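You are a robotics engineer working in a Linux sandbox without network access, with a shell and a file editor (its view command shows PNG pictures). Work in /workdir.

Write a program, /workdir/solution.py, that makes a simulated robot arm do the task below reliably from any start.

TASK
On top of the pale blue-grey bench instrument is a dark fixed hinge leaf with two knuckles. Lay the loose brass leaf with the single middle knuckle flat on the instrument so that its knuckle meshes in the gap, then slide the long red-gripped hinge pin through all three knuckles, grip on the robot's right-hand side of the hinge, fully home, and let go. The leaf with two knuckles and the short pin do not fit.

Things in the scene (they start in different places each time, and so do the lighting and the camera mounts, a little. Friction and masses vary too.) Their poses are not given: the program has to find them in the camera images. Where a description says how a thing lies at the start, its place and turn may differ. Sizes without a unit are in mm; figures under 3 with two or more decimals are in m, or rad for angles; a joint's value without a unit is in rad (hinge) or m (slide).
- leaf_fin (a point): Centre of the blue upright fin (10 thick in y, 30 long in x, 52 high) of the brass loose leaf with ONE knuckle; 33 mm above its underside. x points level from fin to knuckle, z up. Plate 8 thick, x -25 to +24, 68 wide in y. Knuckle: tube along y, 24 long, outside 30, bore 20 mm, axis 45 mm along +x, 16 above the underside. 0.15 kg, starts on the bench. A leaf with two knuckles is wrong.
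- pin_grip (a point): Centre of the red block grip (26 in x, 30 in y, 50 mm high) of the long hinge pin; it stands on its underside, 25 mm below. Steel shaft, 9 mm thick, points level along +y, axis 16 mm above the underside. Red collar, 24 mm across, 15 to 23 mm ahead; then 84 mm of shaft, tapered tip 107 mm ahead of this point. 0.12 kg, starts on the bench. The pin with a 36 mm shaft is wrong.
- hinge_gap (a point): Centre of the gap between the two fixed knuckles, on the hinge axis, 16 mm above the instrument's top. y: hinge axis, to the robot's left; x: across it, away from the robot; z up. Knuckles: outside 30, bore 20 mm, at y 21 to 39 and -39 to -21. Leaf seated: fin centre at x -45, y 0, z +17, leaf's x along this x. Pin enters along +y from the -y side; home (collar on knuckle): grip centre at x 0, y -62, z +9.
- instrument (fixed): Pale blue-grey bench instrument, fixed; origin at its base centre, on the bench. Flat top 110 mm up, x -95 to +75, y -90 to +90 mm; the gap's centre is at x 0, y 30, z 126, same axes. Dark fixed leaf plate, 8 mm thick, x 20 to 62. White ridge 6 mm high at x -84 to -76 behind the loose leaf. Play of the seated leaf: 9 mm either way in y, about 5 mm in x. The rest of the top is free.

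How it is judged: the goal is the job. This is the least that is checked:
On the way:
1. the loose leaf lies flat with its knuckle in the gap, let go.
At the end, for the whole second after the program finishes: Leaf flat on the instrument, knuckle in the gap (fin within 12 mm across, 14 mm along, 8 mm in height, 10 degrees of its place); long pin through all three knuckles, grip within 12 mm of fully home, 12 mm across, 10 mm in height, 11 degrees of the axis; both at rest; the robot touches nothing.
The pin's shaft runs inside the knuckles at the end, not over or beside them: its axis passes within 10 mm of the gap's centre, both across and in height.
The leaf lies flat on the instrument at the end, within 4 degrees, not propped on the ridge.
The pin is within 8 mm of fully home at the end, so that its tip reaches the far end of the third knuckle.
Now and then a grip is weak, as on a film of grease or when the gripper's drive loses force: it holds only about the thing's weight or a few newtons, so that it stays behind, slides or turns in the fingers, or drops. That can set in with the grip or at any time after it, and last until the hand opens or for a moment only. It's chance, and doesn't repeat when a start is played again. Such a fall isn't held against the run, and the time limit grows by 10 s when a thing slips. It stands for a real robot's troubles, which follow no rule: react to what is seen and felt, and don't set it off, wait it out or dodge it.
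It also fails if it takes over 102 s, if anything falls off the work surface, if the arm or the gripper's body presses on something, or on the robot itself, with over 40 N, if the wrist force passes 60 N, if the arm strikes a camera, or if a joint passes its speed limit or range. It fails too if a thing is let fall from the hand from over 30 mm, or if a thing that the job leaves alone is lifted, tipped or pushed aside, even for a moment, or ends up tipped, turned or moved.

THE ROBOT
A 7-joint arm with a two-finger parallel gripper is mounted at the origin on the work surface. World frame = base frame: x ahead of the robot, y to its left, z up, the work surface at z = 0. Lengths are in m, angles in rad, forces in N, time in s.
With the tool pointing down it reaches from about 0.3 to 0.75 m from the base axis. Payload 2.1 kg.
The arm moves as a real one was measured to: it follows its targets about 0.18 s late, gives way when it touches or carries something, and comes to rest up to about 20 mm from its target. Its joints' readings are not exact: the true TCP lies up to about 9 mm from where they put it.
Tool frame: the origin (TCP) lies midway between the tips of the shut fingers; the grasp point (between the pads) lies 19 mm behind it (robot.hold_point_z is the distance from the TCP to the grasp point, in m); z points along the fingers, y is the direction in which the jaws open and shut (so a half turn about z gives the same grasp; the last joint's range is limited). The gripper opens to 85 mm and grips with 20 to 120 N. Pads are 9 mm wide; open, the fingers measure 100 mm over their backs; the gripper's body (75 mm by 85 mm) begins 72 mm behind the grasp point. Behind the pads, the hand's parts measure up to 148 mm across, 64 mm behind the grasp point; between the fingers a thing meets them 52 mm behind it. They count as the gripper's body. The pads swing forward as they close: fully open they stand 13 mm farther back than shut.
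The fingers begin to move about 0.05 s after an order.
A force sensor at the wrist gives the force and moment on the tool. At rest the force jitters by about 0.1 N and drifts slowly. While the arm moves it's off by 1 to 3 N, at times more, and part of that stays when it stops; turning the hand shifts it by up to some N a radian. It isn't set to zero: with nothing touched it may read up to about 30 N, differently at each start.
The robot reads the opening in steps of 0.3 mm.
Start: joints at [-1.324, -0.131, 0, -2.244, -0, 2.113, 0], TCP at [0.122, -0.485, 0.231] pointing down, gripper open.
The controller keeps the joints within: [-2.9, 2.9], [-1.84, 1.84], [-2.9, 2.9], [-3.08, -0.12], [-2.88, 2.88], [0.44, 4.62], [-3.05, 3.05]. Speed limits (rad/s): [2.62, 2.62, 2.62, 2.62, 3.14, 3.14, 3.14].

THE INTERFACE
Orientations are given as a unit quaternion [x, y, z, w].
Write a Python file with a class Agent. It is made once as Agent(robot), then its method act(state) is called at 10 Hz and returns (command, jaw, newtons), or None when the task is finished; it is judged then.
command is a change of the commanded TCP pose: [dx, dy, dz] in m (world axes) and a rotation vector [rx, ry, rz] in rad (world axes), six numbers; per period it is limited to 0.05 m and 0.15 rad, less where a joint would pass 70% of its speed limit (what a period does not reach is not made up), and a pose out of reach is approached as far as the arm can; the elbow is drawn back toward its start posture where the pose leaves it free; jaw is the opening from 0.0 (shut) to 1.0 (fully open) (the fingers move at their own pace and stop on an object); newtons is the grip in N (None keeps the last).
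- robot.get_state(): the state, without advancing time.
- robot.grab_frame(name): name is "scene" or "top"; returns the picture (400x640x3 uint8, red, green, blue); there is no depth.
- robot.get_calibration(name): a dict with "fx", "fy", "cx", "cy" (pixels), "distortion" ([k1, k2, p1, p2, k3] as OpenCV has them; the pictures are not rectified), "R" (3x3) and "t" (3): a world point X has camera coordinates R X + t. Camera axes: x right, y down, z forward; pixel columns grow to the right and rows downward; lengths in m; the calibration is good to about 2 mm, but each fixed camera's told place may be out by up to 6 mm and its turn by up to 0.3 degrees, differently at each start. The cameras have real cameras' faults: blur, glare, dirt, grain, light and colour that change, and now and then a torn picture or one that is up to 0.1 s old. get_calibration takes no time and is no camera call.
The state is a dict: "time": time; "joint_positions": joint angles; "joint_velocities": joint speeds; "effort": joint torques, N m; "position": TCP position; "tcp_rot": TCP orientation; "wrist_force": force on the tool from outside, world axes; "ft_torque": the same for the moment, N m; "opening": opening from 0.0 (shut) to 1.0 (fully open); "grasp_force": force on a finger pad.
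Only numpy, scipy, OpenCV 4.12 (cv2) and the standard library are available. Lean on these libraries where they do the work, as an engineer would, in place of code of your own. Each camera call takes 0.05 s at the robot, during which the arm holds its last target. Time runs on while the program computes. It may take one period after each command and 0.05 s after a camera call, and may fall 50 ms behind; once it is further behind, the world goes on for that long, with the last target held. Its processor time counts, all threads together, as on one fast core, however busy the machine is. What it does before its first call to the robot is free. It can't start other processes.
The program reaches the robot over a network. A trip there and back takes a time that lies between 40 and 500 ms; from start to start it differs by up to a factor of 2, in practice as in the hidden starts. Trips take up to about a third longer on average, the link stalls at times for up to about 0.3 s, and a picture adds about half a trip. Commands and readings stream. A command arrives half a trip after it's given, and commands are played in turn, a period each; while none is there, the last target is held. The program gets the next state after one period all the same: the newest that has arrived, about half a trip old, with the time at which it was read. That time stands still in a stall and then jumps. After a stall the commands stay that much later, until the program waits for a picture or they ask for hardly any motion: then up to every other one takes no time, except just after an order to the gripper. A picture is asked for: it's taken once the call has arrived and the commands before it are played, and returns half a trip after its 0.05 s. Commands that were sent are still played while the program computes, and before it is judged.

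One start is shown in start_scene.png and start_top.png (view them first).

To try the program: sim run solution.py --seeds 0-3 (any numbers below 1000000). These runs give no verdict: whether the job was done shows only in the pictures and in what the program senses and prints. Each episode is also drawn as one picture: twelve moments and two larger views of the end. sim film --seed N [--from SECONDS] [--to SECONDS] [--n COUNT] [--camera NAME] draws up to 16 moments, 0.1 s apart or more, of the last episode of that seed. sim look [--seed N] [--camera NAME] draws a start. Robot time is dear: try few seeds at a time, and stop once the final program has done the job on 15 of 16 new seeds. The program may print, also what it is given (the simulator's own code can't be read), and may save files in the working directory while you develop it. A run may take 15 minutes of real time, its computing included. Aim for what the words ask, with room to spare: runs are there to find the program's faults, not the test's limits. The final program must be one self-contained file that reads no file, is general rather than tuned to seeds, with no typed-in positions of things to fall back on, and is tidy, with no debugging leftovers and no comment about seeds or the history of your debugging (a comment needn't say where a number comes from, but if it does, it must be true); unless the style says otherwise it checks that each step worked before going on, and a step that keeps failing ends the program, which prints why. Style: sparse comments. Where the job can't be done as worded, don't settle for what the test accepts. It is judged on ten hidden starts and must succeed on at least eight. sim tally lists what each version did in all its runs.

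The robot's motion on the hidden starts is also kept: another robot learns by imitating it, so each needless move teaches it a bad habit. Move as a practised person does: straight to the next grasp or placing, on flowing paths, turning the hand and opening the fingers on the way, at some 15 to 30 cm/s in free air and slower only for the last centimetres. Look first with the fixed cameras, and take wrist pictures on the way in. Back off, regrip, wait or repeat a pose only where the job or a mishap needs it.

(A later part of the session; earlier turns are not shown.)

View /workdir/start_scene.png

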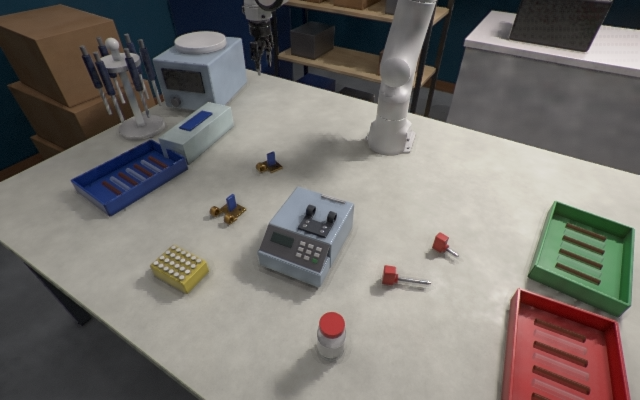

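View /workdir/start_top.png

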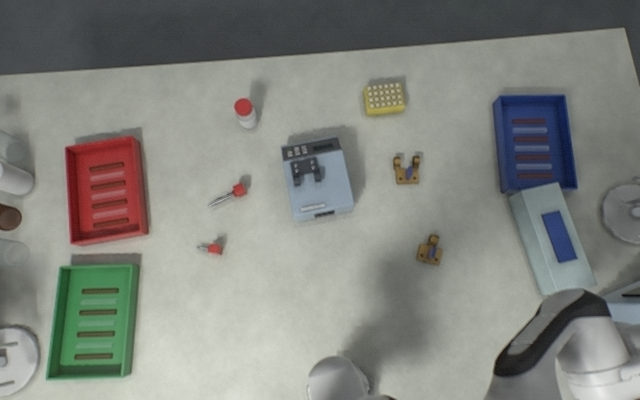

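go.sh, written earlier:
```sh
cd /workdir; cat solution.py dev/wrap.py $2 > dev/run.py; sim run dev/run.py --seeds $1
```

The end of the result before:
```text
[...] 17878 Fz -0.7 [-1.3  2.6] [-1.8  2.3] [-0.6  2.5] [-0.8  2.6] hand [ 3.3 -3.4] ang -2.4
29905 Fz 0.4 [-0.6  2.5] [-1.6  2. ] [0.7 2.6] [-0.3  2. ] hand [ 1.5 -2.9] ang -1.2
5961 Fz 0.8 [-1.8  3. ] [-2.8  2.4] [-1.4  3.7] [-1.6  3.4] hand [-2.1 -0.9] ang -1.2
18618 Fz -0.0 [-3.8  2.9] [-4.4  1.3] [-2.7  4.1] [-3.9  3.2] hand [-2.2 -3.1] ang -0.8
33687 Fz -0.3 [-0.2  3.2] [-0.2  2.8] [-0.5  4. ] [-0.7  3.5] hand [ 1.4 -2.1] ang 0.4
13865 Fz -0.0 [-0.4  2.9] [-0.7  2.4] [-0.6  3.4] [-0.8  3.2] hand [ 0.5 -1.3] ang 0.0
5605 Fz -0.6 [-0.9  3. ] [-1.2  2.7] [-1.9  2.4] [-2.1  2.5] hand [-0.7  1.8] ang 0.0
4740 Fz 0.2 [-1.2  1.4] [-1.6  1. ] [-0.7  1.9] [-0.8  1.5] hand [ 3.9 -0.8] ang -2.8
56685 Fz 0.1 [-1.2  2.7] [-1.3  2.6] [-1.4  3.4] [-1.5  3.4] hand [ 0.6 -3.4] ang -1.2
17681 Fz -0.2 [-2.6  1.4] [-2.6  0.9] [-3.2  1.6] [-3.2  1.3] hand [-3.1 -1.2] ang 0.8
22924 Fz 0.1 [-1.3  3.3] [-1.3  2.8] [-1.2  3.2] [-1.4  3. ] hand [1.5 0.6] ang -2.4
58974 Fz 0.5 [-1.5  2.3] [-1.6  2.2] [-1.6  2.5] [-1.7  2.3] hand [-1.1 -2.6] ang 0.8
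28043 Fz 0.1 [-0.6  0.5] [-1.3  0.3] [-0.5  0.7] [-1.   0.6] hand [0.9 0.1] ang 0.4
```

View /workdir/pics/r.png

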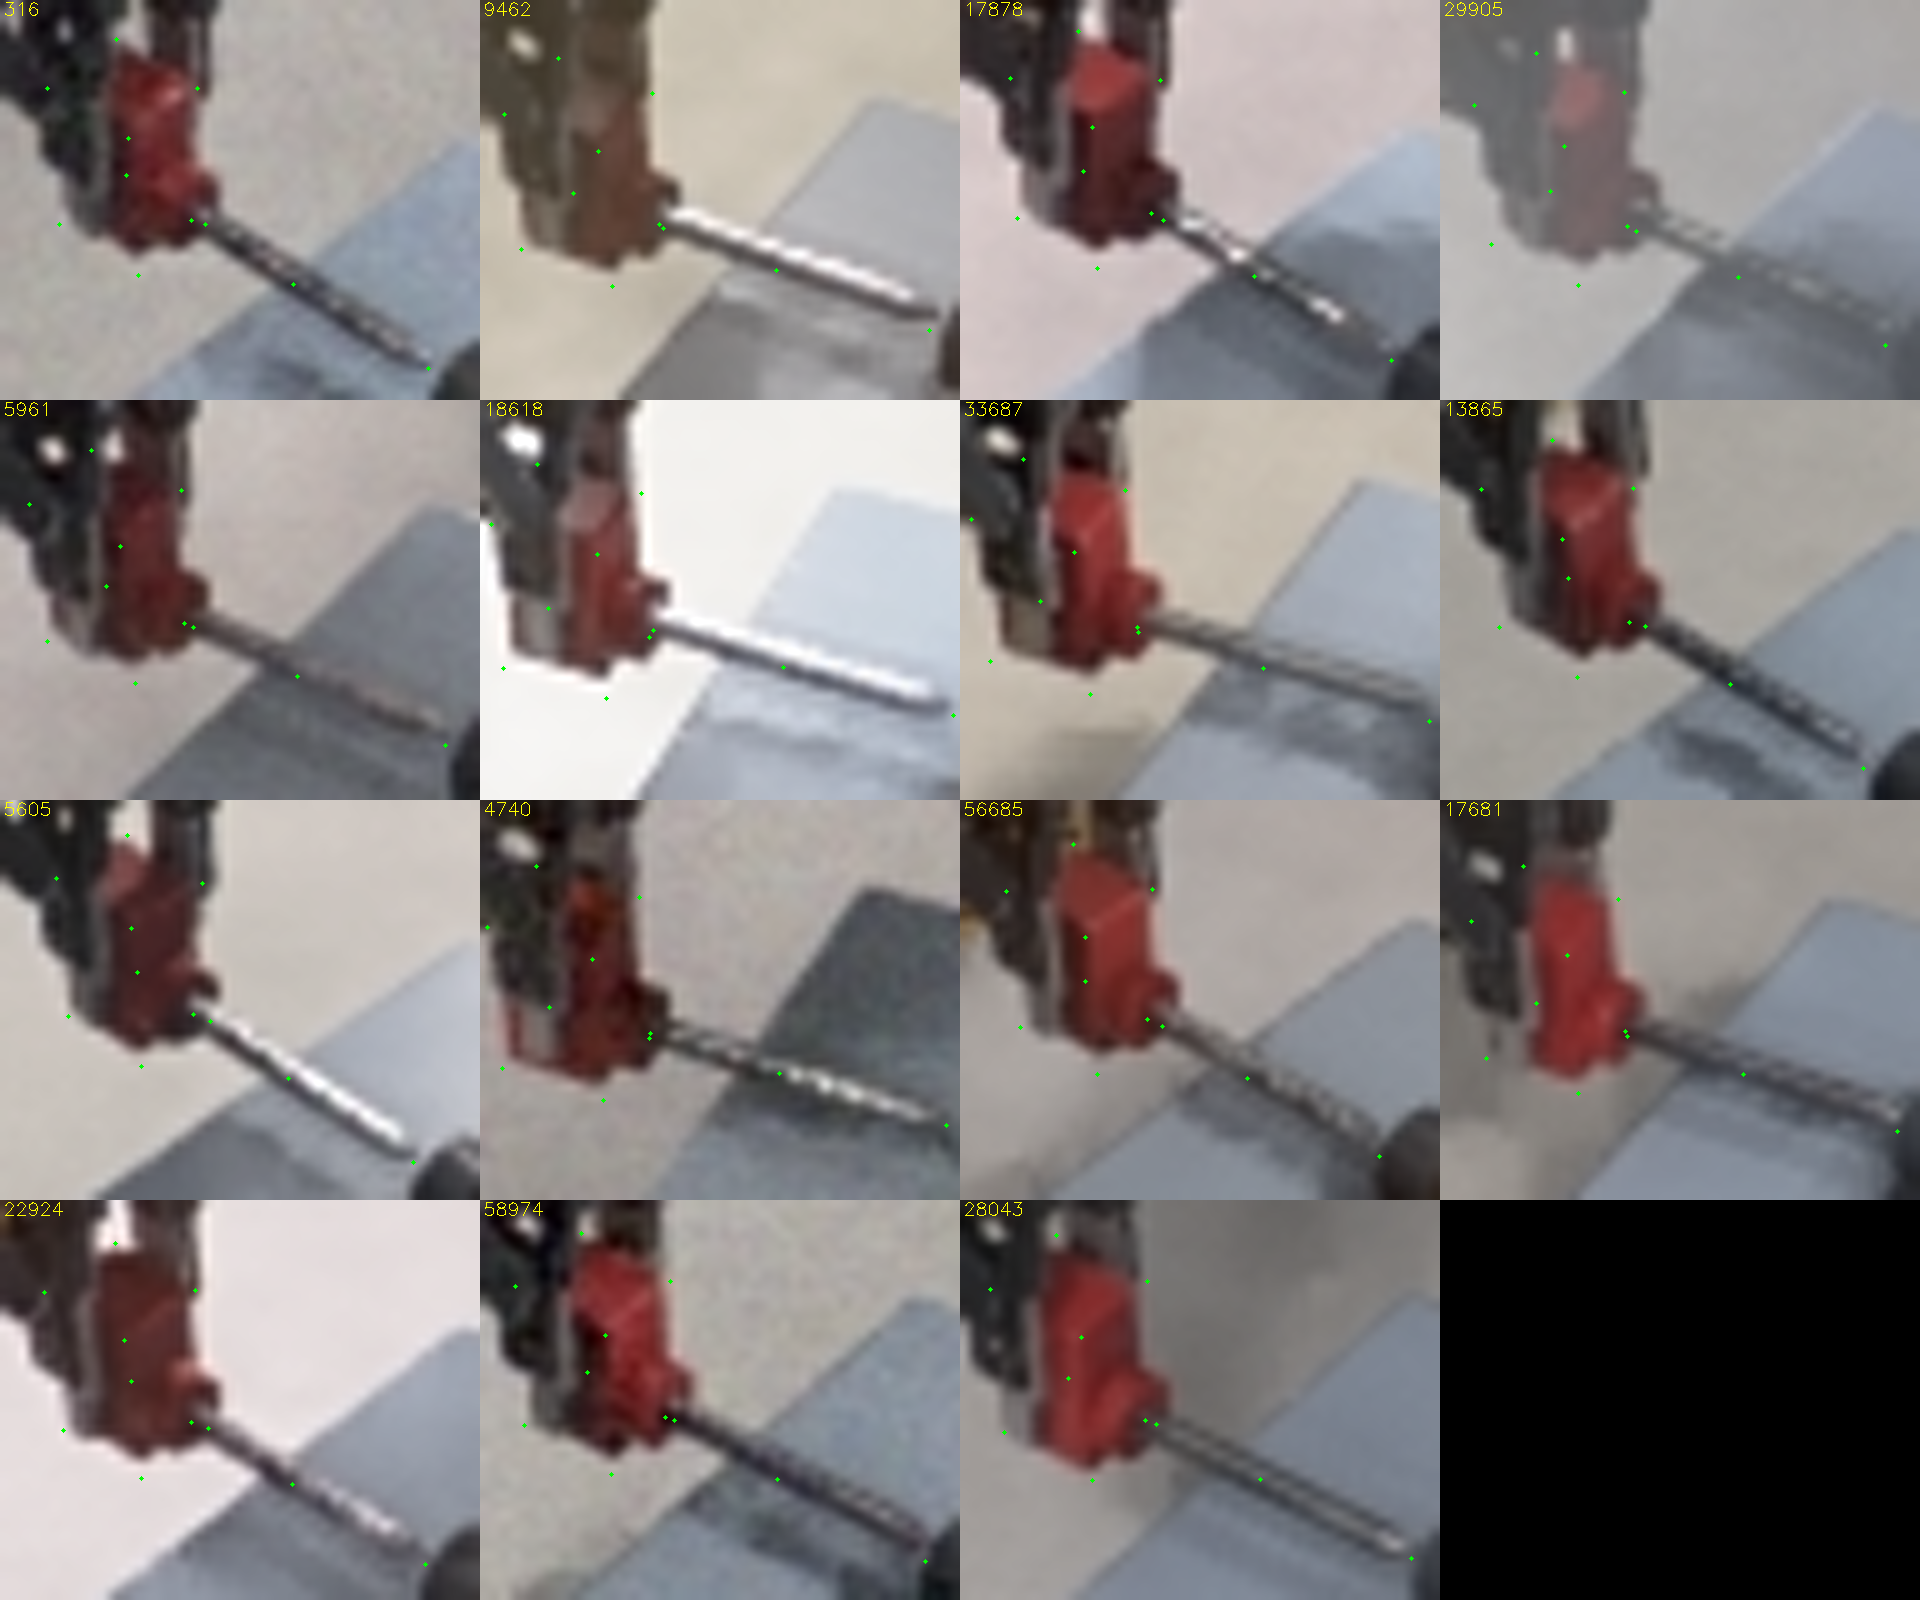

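```bash
cd /workdir/dev && cat > /tmp/p.py <<'E'
from ed import *
rep("""        if not resting and (self.grip_faltered or self.belief.surprise(H, residual, noise) > 4):
""","""        slid = self.belief.surprise(H, residual, noise) > (4 if off[2] < 0 else 8)  # things slide down, not up
        if not resting and (self.grip_faltered or slid):
""")
save()
E
PYTHONPATH=. python3 /tmp/p.py; cd ..; awk 'length>120' solution.py; sim run solution.py --seeds 104-107
```

```text
seed 104: ran (24.31 s, 0.76 s of it while the program computed)
  peaks (forces smoothed over 0.04 s; joint_speed as a share of its limit): {'wrist_N': 5.6, 'joint_speed': 0.32}
  printed:
    Done. Across and along the hinge, the leaf is [-1.6  1.4] mm and the pin [-0.3  0.9] mm off.
seed 105: ran (25.02 s, 0.42 s of it while the program computed)
  peaks (forces smoothed over 0.04 s; joint_speed as a share of its limit): {'wrist_N': 7.07, 'joint_speed': 0.34}
  printed:
    Done. Across and along the hinge, the leaf is [3.3 0.7] mm and the pin [ 0.7 -0.8] mm off.
seed 106: ran (24.73 s, 0.44 s of it while the program computed)
  peaks (forces smoothed over 0.04 s; joint_speed as a share of its limit): {'wrist_N': 7.04, 'joint_speed': 0.33}
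  printed:
    Done. Across and along the hinge, the leaf is [ 1.7 -0.5] mm and the pin [ 1.7 -0.1] mm off.
seed 107: ran (23.81 s, 0.47 s of it while the program computed)
  peaks (forces smoothed over 0.04 s; joint_speed as a share of its limit): {'wrist_N': 7.02, 'joint_speed': 0.26}
  printed:
    Done. Across and along the hinge, the leaf is [ 1.  -0.3] mm and the pin [3.4 1. ] mm off.
seed 104 drawn, picture: /workdir/pics/film_56_104.png
seed 105 drawn, picture: /workdir/pics/film_56_105.png
seed 106 drawn, picture: /workdir/pics/film_56_106.png
seed 107 drawn, picture: /workdir/pics/film_56_107.png
4 run
```

```bash
cd /workdir; sim run solution.py --seeds 108-111; cat > dev/endsheet.py <<'E'
import sys,glob,cv2,numpy as np,os
T=[]
for s in sys.argv[1:]:
    f=max(glob.glob('/workdir/pics/film_*_%s.png'%s),key=os.path.getmtime);im=cv2.imread(f)[675:,600:]
    c=cv2.resize(im[170:320,200:380],None,fx=2.6,fy=2.6,interpolation=cv2.INTER_CUBIC);cv2.putText(c,s,(4,20),0,.7,(0,255,255),2);T.append(c)
while len(T)%4:T.append(0*T[0])
cv2.imwrite('/workdir/pics/r.png',np.vstack([np.hstack(T[i:i+4]) for i in range(0,len(T),4)]))
E
python3 dev/endsheet.py $(seq 104 111)
```

View /workdir/pics/r.png

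```text
seed 108: ran (23.9 s, 0.53 s of it while the program computed)
  peaks (forces smoothed over 0.04 s; joint_speed as a share of its limit): {'wrist_N': 6.62, 'joint_speed': 0.28}
  printed:
    Done. Across and along the hinge, the leaf is [ 2.9 -0.4] mm and the pin [ 0.2 -0.4] mm off.
seed 109: ran (26.96 s, 0.77 s of it while the program computed)
  peaks (forces smoothed over 0.04 s; joint_speed as a share of its limit): {'wrist_N': 7.94, 'joint_speed': 0.34}
  printed:
    The grip on the pin is weak: gripping again.
    Done. Across and along the hinge, the leaf is [-0.5  0.6] mm and the pin [0.5 0.7] mm off.
seed 110: ran (39.96 s, 1.72 s of it while the program computed)
  peaks (forces smoothed over 0.04 s; joint_speed as a share of its limit): {'wrist_N': 9.46, 'joint_speed': 0.32}
  printed:
    The pin stopped 85 mm short: easing back.
    The pin stopped 85 mm short: easing back.
    The pin stopped 15 mm short: easing back.
    Mishap with the pin: the hinge does not look finished.
    Stopped: the leaf is out of place and the pin is already in the hinge
seed 111: ran (24.8 s, 0.52 s of it while the program computed)
  peaks (forces smoothed over 0.04 s; joint_speed as a share of its limit): {'wrist_N': 6.51, 'joint_speed': 0.31}
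  printed:
    The grip on the leaf is weak: gripping again.
    Done. Across and along the hinge, the leaf is [ 2.  -0.6] mm and the pin [0.5 0.8] mm off.
seed 108 drawn, picture: /workdir/pics/film_60_108.png
seed 109 drawn, picture: /workdir/pics/film_60_109.png
seed 110 drawn, picture: /workdir/pics/film_60_110.png
seed 111 drawn, picture: /workdir/pics/film_60_111.png
4 run
```

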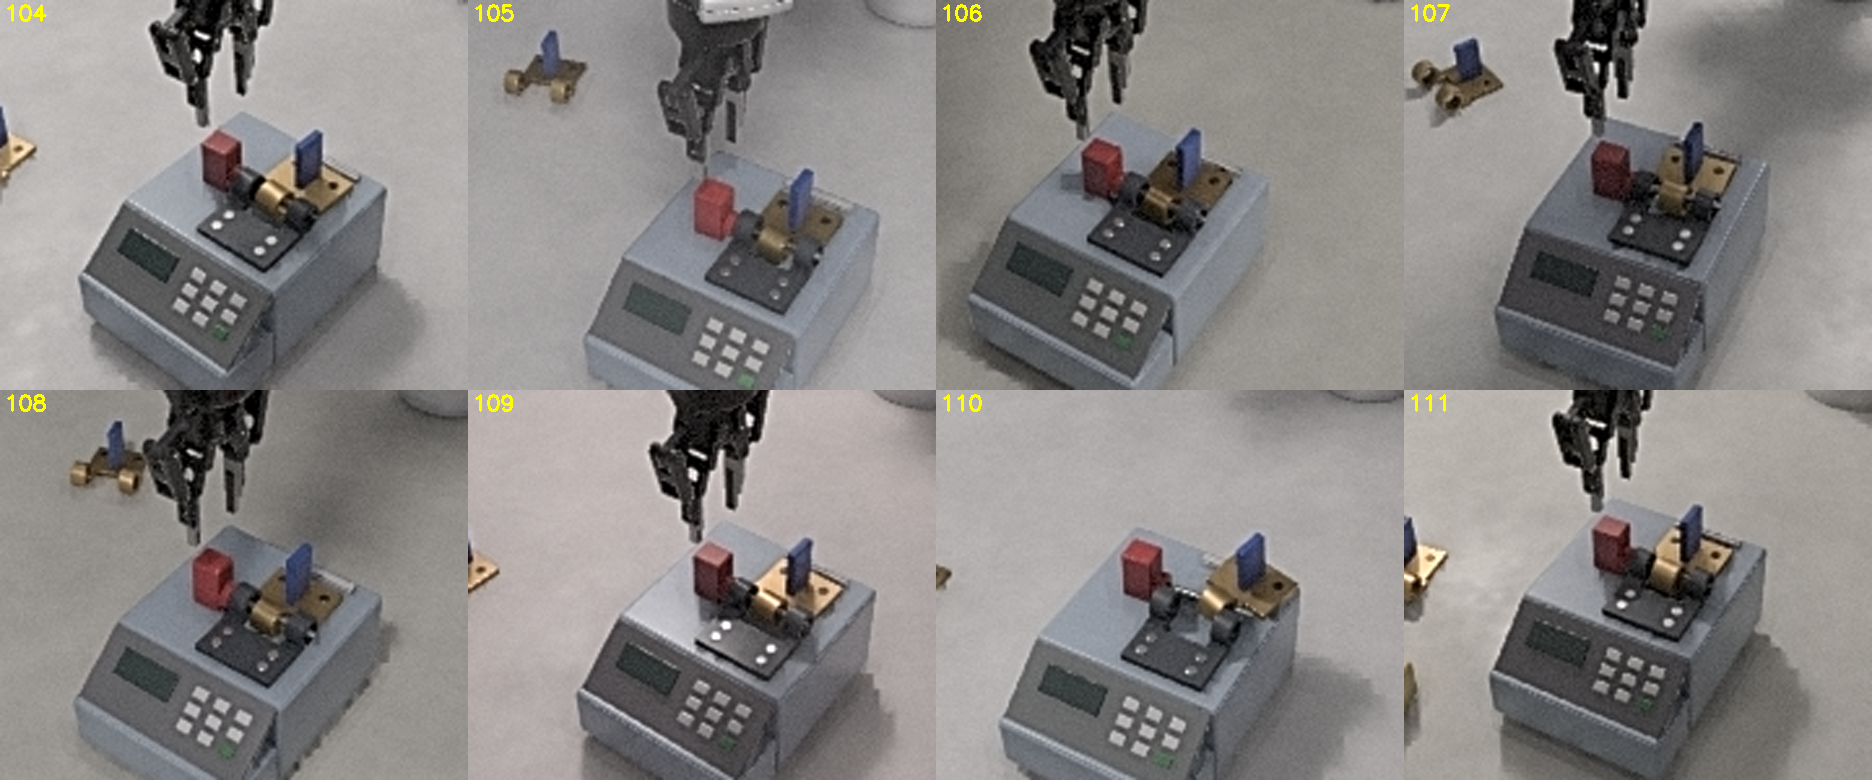

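```bash
cd /workdir; bash dev/go.sh 110 | cut -c1-200
```

```text
seed 110: ran (36.95 s, 2.07 s of it while the program computed)
  peaks (forces smoothed over 0.04 s; joint_speed as a share of its limit): {'wrist_N': 11.34, 'joint_speed': 0.32}
  printed:
    5.1 fit m0.96 hue0.34 dpart [-3.5  4.7 -0.5  2.8] dhand [-4.2  3.   1.7] at [-236.5 -357.4  -93.5   -0.1   -0.    10.7] 0.04s
        res [5.8 0.7 2.8 4.3 3.2] sd [0.9 0.9 1.6 1.1 1.2] surprise 1.8 cl 0.0 -> [-239.2 -359.9  -96.1   -0.     0.1   11.8] h [-5.1 -0.  -5.8] [-0.  -0.   1.6]
    8.7 fit m0.93 hue0.38 dpart [ 1.3 -1.1 -0.8  2. ] dhand [ 1.6 -1.4 -0.9] at [-40.4  -1.1  53.5   0.   -2.1  -0.6] 0.07s
        res [-1.4 -1.3  1.9  0.6 -1.7 -1.6] sd [0.8 0.7 1.4 1.4 1.1 1.1] surprise 1.7 cl 0.0 -> [-40.2  -1.1  54.   -0.1  -0.7  -0.5] h [-3.1 -0.3 -7.9] [-0.   0.6  1.9]
    10.0 touch 5.4 [-45.1   0.3  22.4  -0.1   0.   -0.2] h [-3.1 -0.3 -7.9] [-0.   0.6  1.9] e [-8.5  3.6 -1.2  1.1 14.3 -4.4]
    10.8 fit m0.93 hue0.39 dpart [ 0.5 -2.1  0.   0.3] dhand [ 0.3 -0.3 -0.1] at [-44.6  -1.8  17.    0.    0.   -0.4] 0.06s
    14.4 fit m0.83 hue0.42 dpart [-0.5 -0.5  0.5  0. ] dhand [-2.2 -1.9  2.1] at [ -91.6  229.7 -100.7    0.     0.1   -4.5] 0.05s
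        res [-0.5  0.7 -0.2 -1.9  3.1] sd [1.1 1.3 0.7 1.2 1.7] surprise 1.6 cl 0.0 -> [ -93.1  229.5 -102.4   -0.     0.2   -5.1] h [ -0.9   0.  -10.8] [ 0.   0.  -0.2]
    18.1 fit m0.88 hue0.44 dpart [-1.3 -0.4  1.4  0. ] dhand [-0.1  1.7 -1.1] at [  -1.2 -157.1   16.8   -4.     0.1   -2.7] 0.04s
        res [ 0.   1.9  2.6  1.7 -1.1] sd [1.1 1.1 0.7 1.2 1.4] surprise 3.2 cl 0.0 -> [  -1.1 -157.    15.7   -4.2    0.1   -1.3] h [ -1.5  -0.  -13. ] [ 0.  -0.2  1.2]
    19.1 short 85.1 [   0.1 -147.1   14.9   -3.8    0.1    0.1] h [ -1.5  -0.  -13. ] [ 0.  -0.2  1.2] e [-10.2   4.6  -2.2   4.9  14.2  -4.6]
    The pin stopped 85 mm short: easing back.
    20.6 fit m0.88 hue0.47 dpart [-0.4 -0.2  0.5  0. ] dhand [ 0.5  0.4 -0.7] at [  -0.1 -159.    15.3   -3.    -0.    -0.9] 0.04s
        res [-0.1  0.7  1.   0.2 -0.9] sd [1.1 1.  0.7 1.1 1.3] surprise 1.5 cl 0.0 -> [   0.1 -158.9   14.9   -3.1   -0.    -0.5] h [ -1.6  -0.1 -13.6] [ 0.  -0.3  1.6]
    22.1 short 84.9 [   4.2 -146.9   20.2   -4.7   -0.1    0.2] h [ -1.6  -0.1 -13.6] [ 0.  -0.3  1.6] e [-10.3   4.5  -2.7   4.5  14.   -4.6]
    The pin stopped 85 mm short: easing back.
    23.5 fit m0.89 hue0.48 dpart [-0.5 -0.3  0.6  0. ] dhand [ 0.4  0.3 -0.6] at [   3.1 -159.    20.1   -4.4    0.    -1. ] 0.02s
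        res [-0.1  0.8  1.3  0.2 -0.7] sd [1.1 1.  0.7 1.1 1.3] surprise 1.8 cl 0.0 -> [   3.4 -158.8   19.6   -4.5    0.    -0.2] h [ -1.6  -0.1 -14. ] [ 0.  -0.4  2. ]
    26.8 short 4.6 [ -6.2 -66.6   9.3  -1.1   0.3   0.4] h [ -1.6  -0.1 -14. ] [ 0.  -0.4  2. ] e [-10.6   3.8  -2.8   2.9  14.4  -4.3]
    28.8 fit m0.96 hue0.52 dpart [0.4 5.1 0.  0. ] dhand [ 1.2 -0.1 -1.1] at [ -5.8 -61.5   9.    0.    0.    0.4] 0.11s
    29.2 fit m0.87 hue0.30 dpart [ 0.5 20.4  0.  11.1] dhand [ 1.1 -0.  -1.1] at [-44.   18.6  17.    0.    0.  -11.6] 0.40s
    29.9 fit m0.87 hue0.31 dpart [ 0.  20.7  0.  10.8] dhand [ 1.1 -0.1 -1.1] at [-44.5  18.9  17.    0.    0.  -11.2] 0.36s
    Mishap with the pin: the hinge does not look finished.
    30.5 fit m0.96 hue0.52 dpart [0.  0.1 0.  0. ] dhand [ 1.2 -0.  -1.1] at [ -5.8 -61.4   9.    0.    0.    0.4] 0.06s
    30.9 fit m0.87 hue0.30 dpart [ 0.1 20.7  0.  10.5] dhand [ 1.1 -0.1 -1.1] at [-44.5  18.9  17.    0.    0.  -10.9] 0.40s
    31.5 fit m0.87 hue0.30 dpart [ 0.5 20.8  0.  11.5] dhand [ 1.1 -0.  -1.1] at [-44.1  19.   17.    0.    0.  -11.9] 0.35s
    35.4 locate True [-49.8  21.2  20.6  -1.4   6.3 -14.2]
    Stopped: the leaf is out of place and the pin is already in the hinge
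    log 21886
seed 110 drawn, picture: /workdir/pics/film_61_110.png
1 run
```

```bash
cd /workdir/dev && export OMP_NUM_THREADS=1 && python3 - <<'E'
from replay import *
d,a=start(21886);H=inv(a.hinge);print(a.hinge[:3,3]*1e3,np.degrees(np.arctan2(a.hinge[1,0],a.hinge[0,0])),'pin',a.pin.pose[:3,3]*1e3,np.degrees(np.arctan2(a.pin.pose[1,0],a.pin.pose[0,0])))
for n in a.cameras: print(n,(a.cameras[n].eye-Camera(d['cal'][n]).eye)*1e3,np.degrees(Rotation.from_matrix(a.cameras[n].R@np.array(d['cal'][n]['R']).T).as_rotvec())*10)
for l in d['log']:
    if 'slide_in' in l['w'] or 'lower' in l['w']: print('%.1f'%l['st']['time'],(H@l['hand'])[:3,3]*1e3,(H@l['aim'])[:3,3]*1e3,H[:3,:3]@l['F'],round(l['st']['grasp_force']))
T=[]
for i in (0,1,3,4,5,6,7,8,9):
    n,f,st,_=d['pics'][i];c=a.cameras[n];P=apply(a.hinge,mm(0,-55,0)) if i!=5 else a.pin.pose[:3,3]+mm(0,40,0)
    u,w=c.project(P)[0].astype(int);im=cv2.resize(f[w-35:w+35,u-45:u+45,::-1],None,fx=7,fy=7,interpolation=cv2.INTER_CUBIC)
    pts=[mm(0,y,0) for y in (-150,-100,-39,39)]+[mm(x,y,-16) for x in(-95,75) for y in(-120,60)]+[mm(x,y,-8) for x in(20,62) for y in(-39,39)]
    for p in c.project(apply(a.hinge,pts)): cv2.circle(im,tuple(((p-(u-45,w-35)+.5)*7).astype(int)),2,(0,255,0),-1)
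    cv2.putText(im,'%.1f'%st['time'],(3,15),0,.6,(0,255,255),1);T.append(im)
cv2.imwrite('../pics/r.png',np.vstack([np.hstack(T[i:i+3]) for i in range(0,9,3)]))
E
```

View /workdir/pics/r.png

```text
[601.5  78.7 126. ] 0.02487672362245605 pin [508.1 308.7  25. ] -5.300000000000006
scene [ 0.3 -0.5  1.5] [-3.6 -0.7  3.5]
top [ 3.9  1.3 -2.2] [-2.4  0.5 -1.4]
8.4 [-37.1  -1.3  46.1] [-40.5  -1.2  46.5] [0. 0. 0.] 68
8.8 [-37.1  -1.1  46. ] [-40.7  -1.1  45.4] [ 0.1  0.3 -0. ] 68
8.9 [-37.1  -1.2  46. ] [-41.1  -0.8  43. ] [ 0.2 -0.  -0. ] 68
9.0 [-37.1  -1.3  46. ] [-41.5  -0.6  39. ] [ 0.2  0.  -0.1] 68
9.1 [-37.1  -1.3  45.9] [-41.8  -0.3  33.6] [ 0.1 -0.   0.1] 68
9.2 [-37.4  -1.1  45.6] [-42.   -0.2  27.6] [0.5 0.3 0.3] 68
9.3 [-39.1  -0.8  43.9] [-42.   -0.2  21.9] [-0.1 -0.5  0.4] 68
9.4 [-41.   -0.6  40.9] [-42.   -0.2  17.2] [0.3 0.4 0.9] 68
9.5 [-41.9  -0.2  36.1] [-42.   -0.2  13.6] [0.4 0.9 0.2] 68
9.6 [-42.5   0.1  29.8] [-42.   -0.2  10.7] [0.3 0.4 0.5] 68
9.7 [-42.8   0.2  23.4] [-42.   -0.2   8.2] [-0.1  0.4  0.5] 68
9.8 [-43.    0.1  17.9] [-42.   -0.2   5.7] [0.1 0.6 0.2] 68
9.9 [-42.7   0.1  14.3] [-42.7   0.1  14.3] [-0.9  0.2 10.5] 69
17.8 [  -1.1 -156.5    2.5] [  -0.9 -155.7    3.2] [0. 0. 0.] 69
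18.2 [  -1.1 -156.5    2.5] [  -0.8 -155.2    3.2] [-0.  -0.  -0.1] 69
18.3 [  -1.1 -156.5    2.4] [  -0.6 -154.2    3.1] [ 0.1 -0.1 -0. ] 69
18.4 [  -1.  -156.4    2.4] [  -0.3 -152.5    3.1] [-0.  -0.2  0. ] 69
18.5 [  -1.  -156.1    2.4] [  -0.1 -150.1    3. ] [-0.  -0.2 -0.1] 69
18.6 [  -0.9 -155.4    2.3] [   0.1 -147.     3. ] [ 0.3  0.1 -0.2] 69
18.7 [  -0.8 -154.     2.1] [   0.2 -143.4    3. ] [ 0.3 -0.  -0.5] 69
18.8 [  -0.6 -152.3    2. ] [   0.2 -139.5    3. ] [ 0.3 -0.4 -0.2] 69
18.9 [  -0.4 -149.9    1.9] [   0.2 -135.5    3. ] [ 0.2 -0.5 -0.5] 69
19.0 [  -0.  -146.6    1.7] [  -0.  -146.6    1.7] [ 0.3 -4.3  0.7] 69
20.2 [   0.1 -158.     1.2] [  -0.1 -159.4    1.4] [0. 0. 0.] 69
20.6 [   0.1 -158.1    1.2] [   0.1 -159.     1.6] [-0.1 -0.  -0.1] 69
20.7 [   0.1 -158.1    1.3] [   0.4 -158.2    2.1] [-0.1  0.   0. ] 69
20.9 [   0.1 -158.1    1.3] [   0.8 -156.9    2.8] [-0.1 -0.1 -0. ] 69
20.9 [   0.1 -158.1    1.3] [   1.4 -155.4    3.6] [-0.1 -0.1  0.1] 69
21.0 [   0.3 -158.1    1.4] [   2.  -153.6    4.5] [-0.1 -0.3 -0.2] 69
21.1 [   0.6 -158.     1.7] [   2.5 -151.6    5.3] [-0.  -0.3  0. ] 69
21.2 [   1.1 -157.2    2.4] [   2.9 -149.     5.9] [-0.2 -0.4 -0.2] 69
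21.4 [   1.7 -155.5    3.1] [   3.1 -145.9    6.2] [-0.1 -0.2  0.4] 69
21.4 [   2.5 -152.9    3.9] [   3.2 -142.3    6.4] [-0.  -0.2 -0. ] 69
21.6 [   3.2 -150.2    4.6] [   3.2 -138.4    6.4] [ 0.1 -0.5  0.1] 69
21.6 [   3.8 -147.5    5. ] [   3.2 -134.4    6.4] [-0.4 -0.5  0. ] 69
21.7 [   4.1 -146.8    5.4] [   3.2 -130.2    6.3] [-0.1 -2.2  0.5] 69
21.9 [   4.2 -146.7    5.6] [   3.2 -125.8    6.1] [-0.5 -3.5  0.5] 69
21.9 [   4.2 -146.6    5.9] [   4.2 -146.6    5.9] [-0.6 -4.6  0.9] 69
23.1 [   3.4 -158.2    5.6] [   4.  -159.6    5.6] [0. 0. 0.] 69
23.6 [   3.4 -158.3    5.6] [   3.7 -159.3    5.3] [-0.2 -0.   0. ] 69
23.7 [   3.4 -158.3    5.6] [   3.3 -158.6    4.8] [0.  0.1 0. ] 69
23.8 [   3.4 -158.4    5.6] [   2.5 -157.6    4. ] [-0.1  0.   0.2] 69
23.9 [   3.4 -158.4    5.6] [   1.6 -156.4    2.9] [ 0.1 -0.1  0.1] 69
24.0 [   3.4 -158.3    5.6] [   0.6 -155.     1.8] [-0.  -0.2  0. ] 69
24.1 [   3.5 -157.8    5.5] [  -0.3 -153.6    0.7] [ 0.  -0.3  0.1] 69
24.2 [   3.3 -156.9    4.7] [  -1.2 -152.1   -0.3] [ 0.  -0.4  0.4] 69
24.3 [   2.4 -155.6    2.9] [  -2.  -150.    -1.1] [ 0.2 -0.2  0.4] 69
24.4 [   1.5 -154.3    1.3] [  -2.4 -147.3   -1.6] [0.1 0.1 0.3] 69
24.5 [   0.7 -153.    -0.2] [  -2.7 -144.    -1.9] [-0.1  0.1  0.1] 69
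24.6 [  -0.  -151.6   -1.5] [  -2.7 -140.2   -2. ] [ 0.  -0.4  0.5] 69
24.7 [  -0.5 -150.    -2.5] [  -2.7 -136.2   -2. ] [ 0.  -0.5 -0.1] 69
24.8 [  -0.9 -147.4   -3.4] [  -2.7 -132.1   -2. ] [-0.7 -0.3  0.3] 69
24.9 [  -1.2 -143.9   -3.7] [  -2.7 -127.7   -2.2] [-0.1 -0.8  0. ] 69
25.0 [  -1.5 -139.9   -3.8] [  -2.7 -123.    -2.6] [-0.8 -0.8  0.4] 69
25.1 [  -2.3 -136.1   -3.9] [  -2.7 -117.8   -3.2] [-0.8 -0.6  0.2] 69
25.2 [  -2.6 -131.8   -3.6] [  -2.7 -112.2   -4. ] [-0.5 -0.4  0.2] 69
25.3 [  -2.9 -127.3   -3.5] [  -2.7 -106.3   -4.9] [-0.1 -0.1 -0.3] 69
25.4 [  -3.1 -122.6   -3.5] [  -2.7 -100.4   -5.9] [-0.5 -0.4  0. ] 69
25.5 [  -3.4 -117.7   -3.8] [ -2.7 -94.5  -6.7] [-0.5 -0.2 -0.4] 69
25.6 [  -3.6 -112.8   -4.1] [ -2.7 -88.6  -7.3] [-1.  -0.7  0.7] 69
25.7 [  -3.7 -109.5   -4.2] [ -2.7 -83.   -7.7] [-2.2 -2.9  1.4] 69
25.8 [  -3.9 -107.1   -4.4] [ -2.7 -78.   -7.8] [-3.5 -2.5  3.5] 70
25.9 [  -4.2 -101.7   -4.5] [ -2.7 -73.5  -7.9] [-3.6 -2.3  4.7] 70
26.0 [ -4.3 -95.9  -4.6] [ -2.7 -69.6  -7.9] [-4.4 -3.1  5.6] 70
26.1 [ -4.5 -91.1  -4.7] [ -2.7 -65.9  -7.9] [-4.8 -3.   5.5] 70
26.2 [ -4.8 -86.3  -4.7] [ -2.7 -62.4  -7.9] [-5.1 -3.4  6. ] 70
26.3 [ -5.  -82.5  -4.7] [ -2.7 -58.9  -7.9] [-6.2 -3.7  6.5] 70
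26.4 [ -5.3 -78.4  -4.7] [ -2.7 -55.4  -7.9] [-5.9 -3.8  6. ] 70
26.5 [ -5.5 -75.1  -4.7] [ -2.7 -51.9  -7.9] [-6.5 -3.8  6.9] 70
26.6 [ -5.7 -72.1  -4.7] [ -2.7 -48.4  -7.9] [-6.8 -3.6  7.2] 70
26.7 [ -6.  -68.4  -4.7] [ -6.  -68.4  -4.7] [-6.8 -4.1  7. ] 70
```

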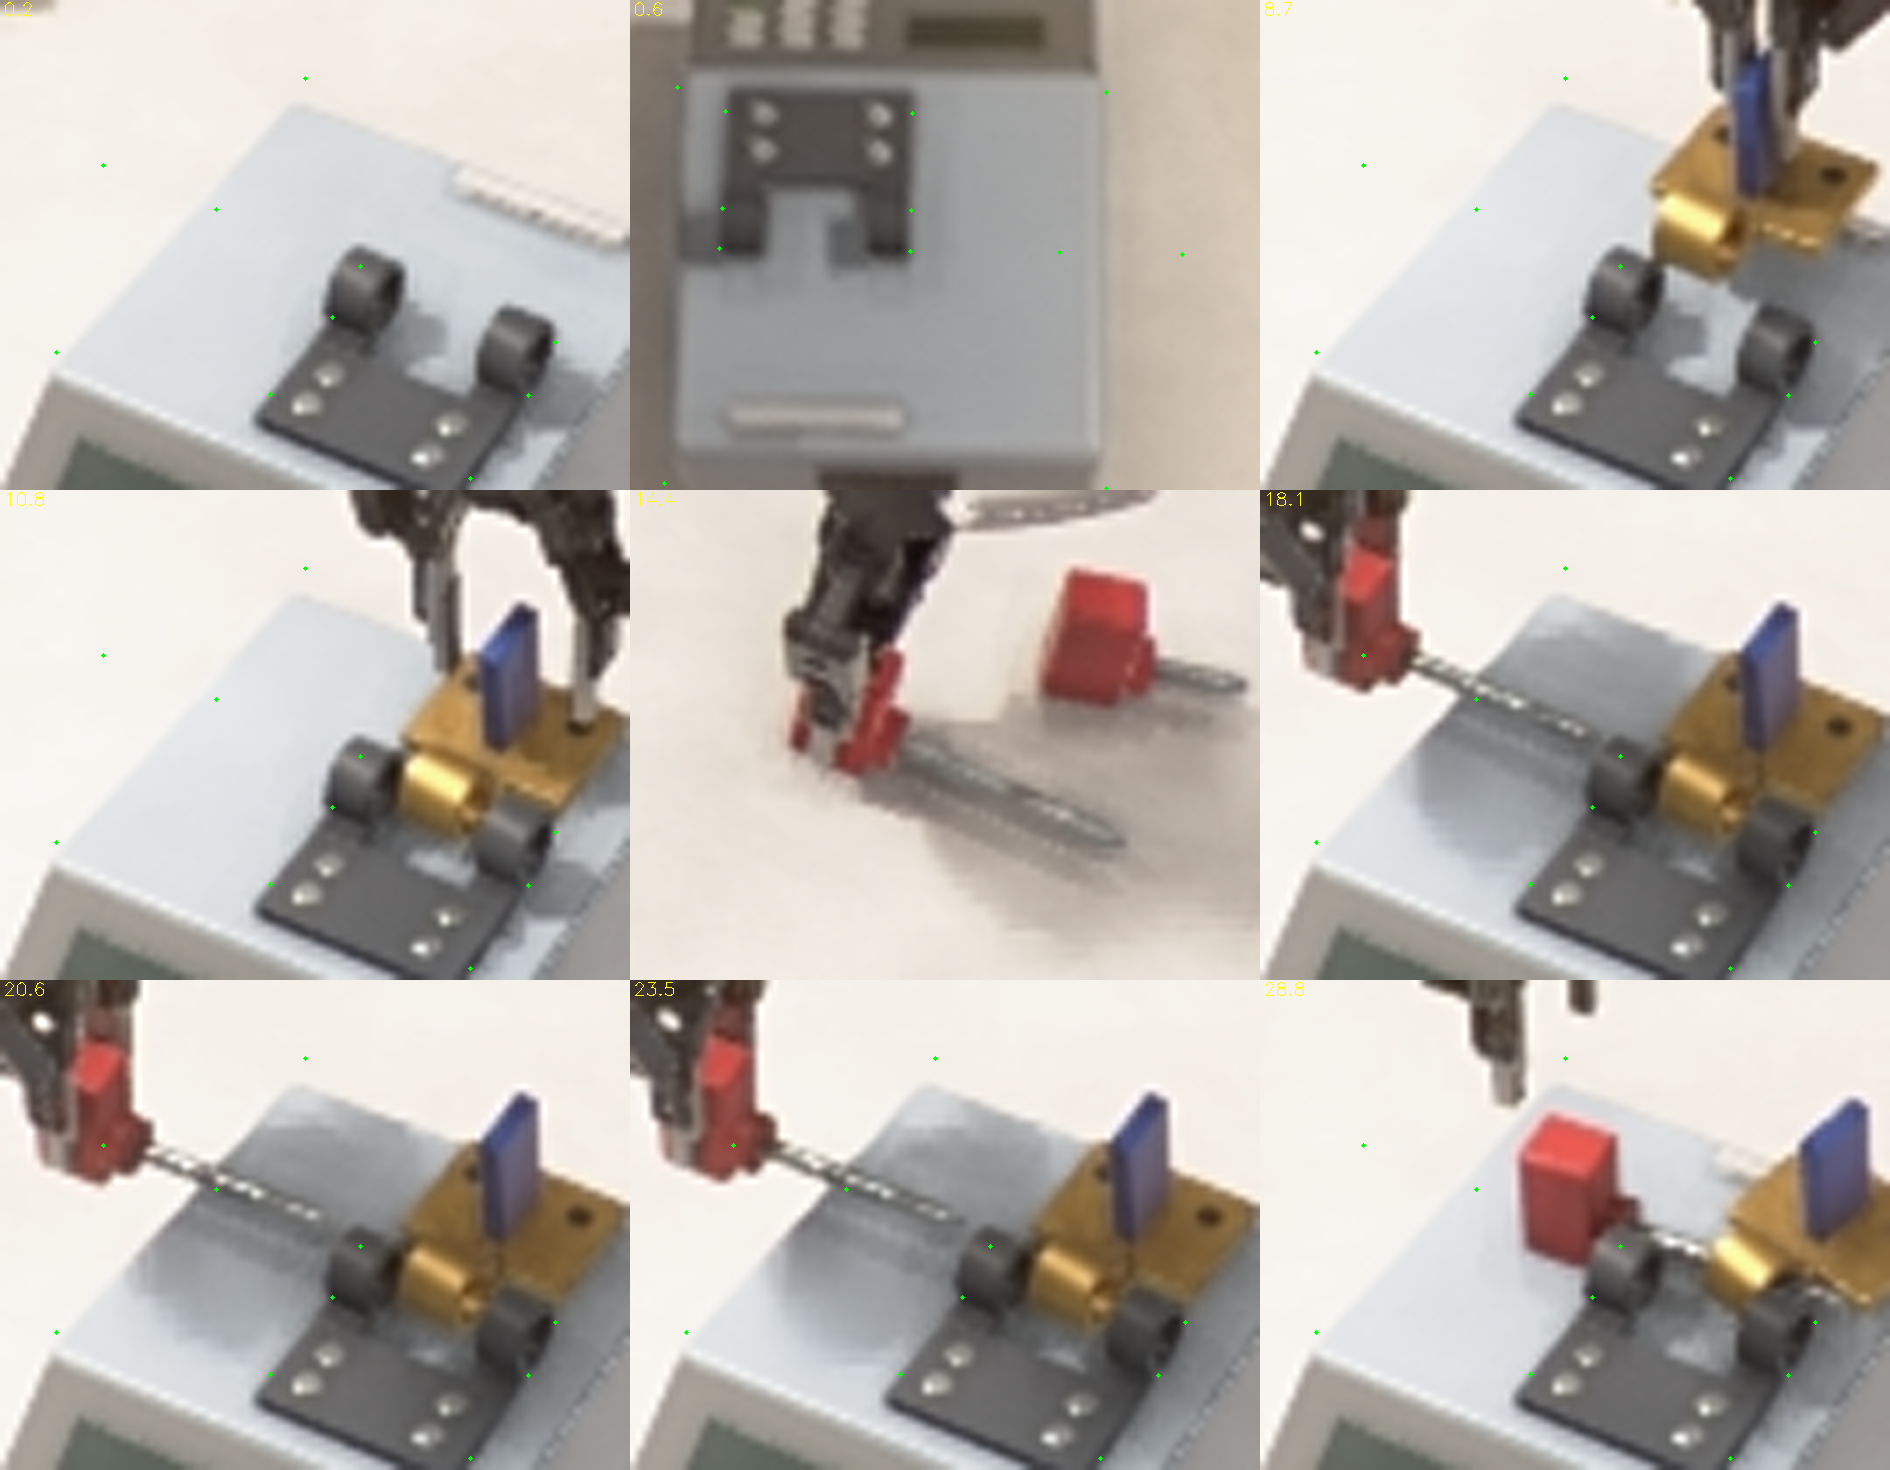

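```bash
cd /workdir/dev && export OMP_NUM_THREADS=1 && cat > allstarts.py <<'E'
from replay import *
from common import load
def starts():
    S=[('d%d'%i,d['cal'],{n:d['im'][n][0] for n in d['im']}) for i,d in enumerate(load())]
    for k in (46810,21212,4740,9667,29905,24245,15300,17878,9462,316,21886):
        d=pickle.load(open('/workdir/log/r%s.pkl'%k,'rb'));S.append((k,d['cal'],{p[0]:p[1] for p in d['pics'][:2]}))
    return S
def views(s): return [View(Camera(s[1][n]),s[2][n]) for n in ('scene','top')]
f=lambda T:np.r_[T[:2,3]*1e3,np.degrees(np.arctan2(T[1,0],T[0,0]))]
E
cat > ins.py <<'E'
from allstarts import *
import time
ofe=solution.fit_each;cap={}
def fe(V,sh,P,*a): cap['T']=P[0];return ofe(V,sh,P,*a)
solution.fit_each=fe
for s in starts():
    V=views(s);t0=time.process_time();P=find_instrument(V);t=time.process_time()-t0;T0=cap['T']
    def q(P):
        o=[]
        for v,T in zip(V,P):
            p=Patch(v,[(INSTRUMENT,T)]);p.compare([T]);o.append('%.3f/%.4f'%(p.match(),p.noise))
        return o
    Q=P
    for i in range(5):Q=ofe(V,INSTRUMENT,Q)[1]
    print(s[0],'%.2f'%t,'coarse-final',f(T0)-(f(Q[0])+f(Q[1]))/2,'fit-final',f(P[0])-f(Q[0]),f(P[1])-f(Q[1]),'s-t',f(Q[0])-f(Q[1]),q(P),q(Q))
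E
python3 ins.py
```

```text
d0 0.18 coarse-final [ 1.1 -2.3 -2.2] fit-final [-0.1 -0.1  0. ] [-0.1  0.  -0.1] s-t [-4.5  5.8 -0.1] ['0.890/0.0001', '0.866/0.0003'] ['0.891/0.0001', '0.867/0.0003']
d1 0.31 coarse-final [-6.1 -8.3  6.3] fit-final [-0.1 -0.1  0. ] [-0.  -0.3  0.2] s-t [11.2 -5.7 -0.2] ['0.928/0.0002', '0.877/0.0002'] ['0.928/0.0002', '0.877/0.0002']
d2 0.20 coarse-final [-1.8 -1.9  0. ] fit-final [ 0.1 -0.1  0.1] [-0.4 -0.3  0.2] s-t [-12.   -2.8   0.1] ['0.912/0.0003', '0.871/0.0002'] ['0.911/0.0003', '0.870/0.0002']
d3 0.17 coarse-final [-1.  -3.2  3.4] fit-final [-0.1 -0.2  0.1] [-0.1 -0.3  0.2] s-t [ 2.5  5.1 -0.2] ['0.897/0.0001', '0.881/0.0003'] ['0.899/0.0001', '0.881/0.0003']
d4 0.14 coarse-final [ 1.3 -2.  -1. ] fit-final [-0.  -0.1  0.1] [ 0.1 -0.1  0.1] s-t [ 3.1 -1.2  0.1] ['0.920/0.0002', '0.893/0.0002'] ['0.921/0.0002', '0.892/0.0002']
d5 0.10 coarse-final [-0.5 -0.6 -1.5] fit-final [-0.   0.1 -0.1] [ 0.1  0.  -0. ] s-t [1.6 0.4 0.4] ['0.891/0.0001', '0.919/0.0001'] ['0.891/0.0001', '0.919/0.0001']
d6 0.13 coarse-final [0.1 0.8 2.7] fit-final [-0. -0.  0.] [ 0.3 -0.1  0.1] s-t [ 5.4  1.2 -0.2] ['0.897/0.0002', '0.915/0.0002'] ['0.897/0.0002', '0.913/0.0002']
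d7 0.11 coarse-final [ 0.3 -1.1  0.6] fit-final [-0.  -0.2  0.1] [ 0.1  0.2 -0.2] s-t [ 0.1  4.  -0.9] ['0.899/0.0001', '0.847/0.0003'] ['0.898/0.0001', '0.846/0.0003']
d8 0.18 coarse-final [ 1.8  2.1 -0.9] fit-final [-0.1  0.1 -0.1] [ 0.3  0.3 -0.2] s-t [5.2 2.8 0.4] ['0.833/0.0002', '0.890/0.0002'] ['0.830/0.0002', '0.888/0.0002']
d9 0.21 coarse-final [ 1.4 -2.  -1.5] fit-final [ 0. -0.  0.] [-0.3 -0.2  0.1] s-t [-7.9  2.7 -0.1] ['0.913/0.0002', '0.867/0.0002'] ['0.913/0.0002', '0.867/0.0002']
d10 0.21 coarse-final [-1.3 -0.1  2.8] fit-final [-0.  -0.1  0.1] [ 0. -0.  0.] s-t [ 2.9  6.5 -0. ] ['0.911/0.0002', '0.883/0.0002'] ['0.911/0.0002', '0.884/0.0002']
d11 0.16 coarse-final [ 2.3  0.2 -0.3] fit-final [-0.1  0.1 -0.1] [ 0.3  0.1 -0.1] s-t [ 5.1 -3.8  0.3] ['0.775/0.0003', '0.906/0.0001'] ['0.772/0.0003', '0.906/0.0001']
46810 0.17 coarse-final [-2.4 -1.5  2.4] fit-final [ 0. -0. -0.] [-0.1 -0.2  0.1] s-t [ 5.  -0.1  0.1] ['0.848/0.0002', '0.900/0.0002'] ['0.848/0.0002', '0.900/0.0002']
21212 0.16 coarse-final [ 0.8 -1.5 -0.3] fit-final [ 0. -0.  0.] [-0.3 -0.2  0.1] s-t [-6.9 -1.4 -0.4] ['0.920/0.0001', '0.880/0.0002'] ['0.919/0.0001', '0.881/0.0002']
4740 0.16 coarse-final [ 2.3  1.  -2.9] fit-final [-0.   0.2 -0.1] [ 0.3  0.3 -0.2] s-t [ 4.6 -1.2  0. ] ['0.816/0.0003', '0.795/0.0002'] ['0.816/0.0003', '0.798/0.0002']
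9667 0.13 coarse-final [-0.7 -0.5 -0.3] fit-final [ 0.   0.1 -0. ] [ 0.2 -0.1  0. ] s-t [ 2.7 -0.6 -0.1] ['0.845/0.0002', '0.873/0.0002'] ['0.844/0.0002', '0.872/0.0002']
29905 0.42 coarse-final [-10.8  -0.1   4.1] fit-final [-0.   0.1  0.1] [ 0.   0.1 -0.1] s-t [10.  12.7  0.5] ['0.848/0.0003', '0.899/0.0003'] ['0.848/0.0003', '0.899/0.0003']
24245 0.32 coarse-final [-9.3 -2.3  2.9] fit-final [-0. -0. -0.] [-0.2 -0.3  0.2] s-t [12.8 -4.7 -0. ] ['0.912/0.0001', '0.895/0.0002'] ['0.912/0.0001', '0.894/0.0002']
15300 0.14 coarse-final [-0.9  0.2 -1.5] fit-final [-0.1  0.1 -0.1] [ 0.2  0.1 -0.1] s-t [ 5.1  4.3 -0.5] ['0.889/0.0002', '0.932/0.0001'] ['0.889/0.0002', '0.932/0.0001']
17878 0.19 coarse-final [-0.3  1.4 -0.9] fit-final [ 0.1  0.2 -0.1] [-0.1 -0.   0.1] s-t [-4.9 -4.6  0. ] ['0.862/0.0003', '0.907/0.0002'] ['0.864/0.0002', '0.907/0.0002']
9462 0.16 coarse-final [-0.3  2.7 -0.2] fit-final [ 0.1  0.5 -0.2] [ 0.1  0.1 -0. ] s-t [ 0.   0.8 -0.1] ['0.816/0.0004', '0.886/0.0002'] ['0.815/0.0004', '0.884/0.0002']
316 0.17 coarse-final [-0.9  1.1 -0.7] fit-final [-0.1 -0.3  0.1] [ 0.   0.2 -0.1] s-t [ 0.8  8.6 -0.7] ['0.910/0.0002', '0.882/0.0002'] ['0.910/0.0002', '0.881/0.0002']
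21886 0.19 coarse-final [-3.7 -2.4 -0. ] fit-final [-2.3 -2.3  0. ] [-0.1  0.  -0.1] s-t [-0.8  3.4  0.4] ['0.842/0.0012', '0.879/0.0002'] ['0.837/0.0012', '0.879/0.0002']
```

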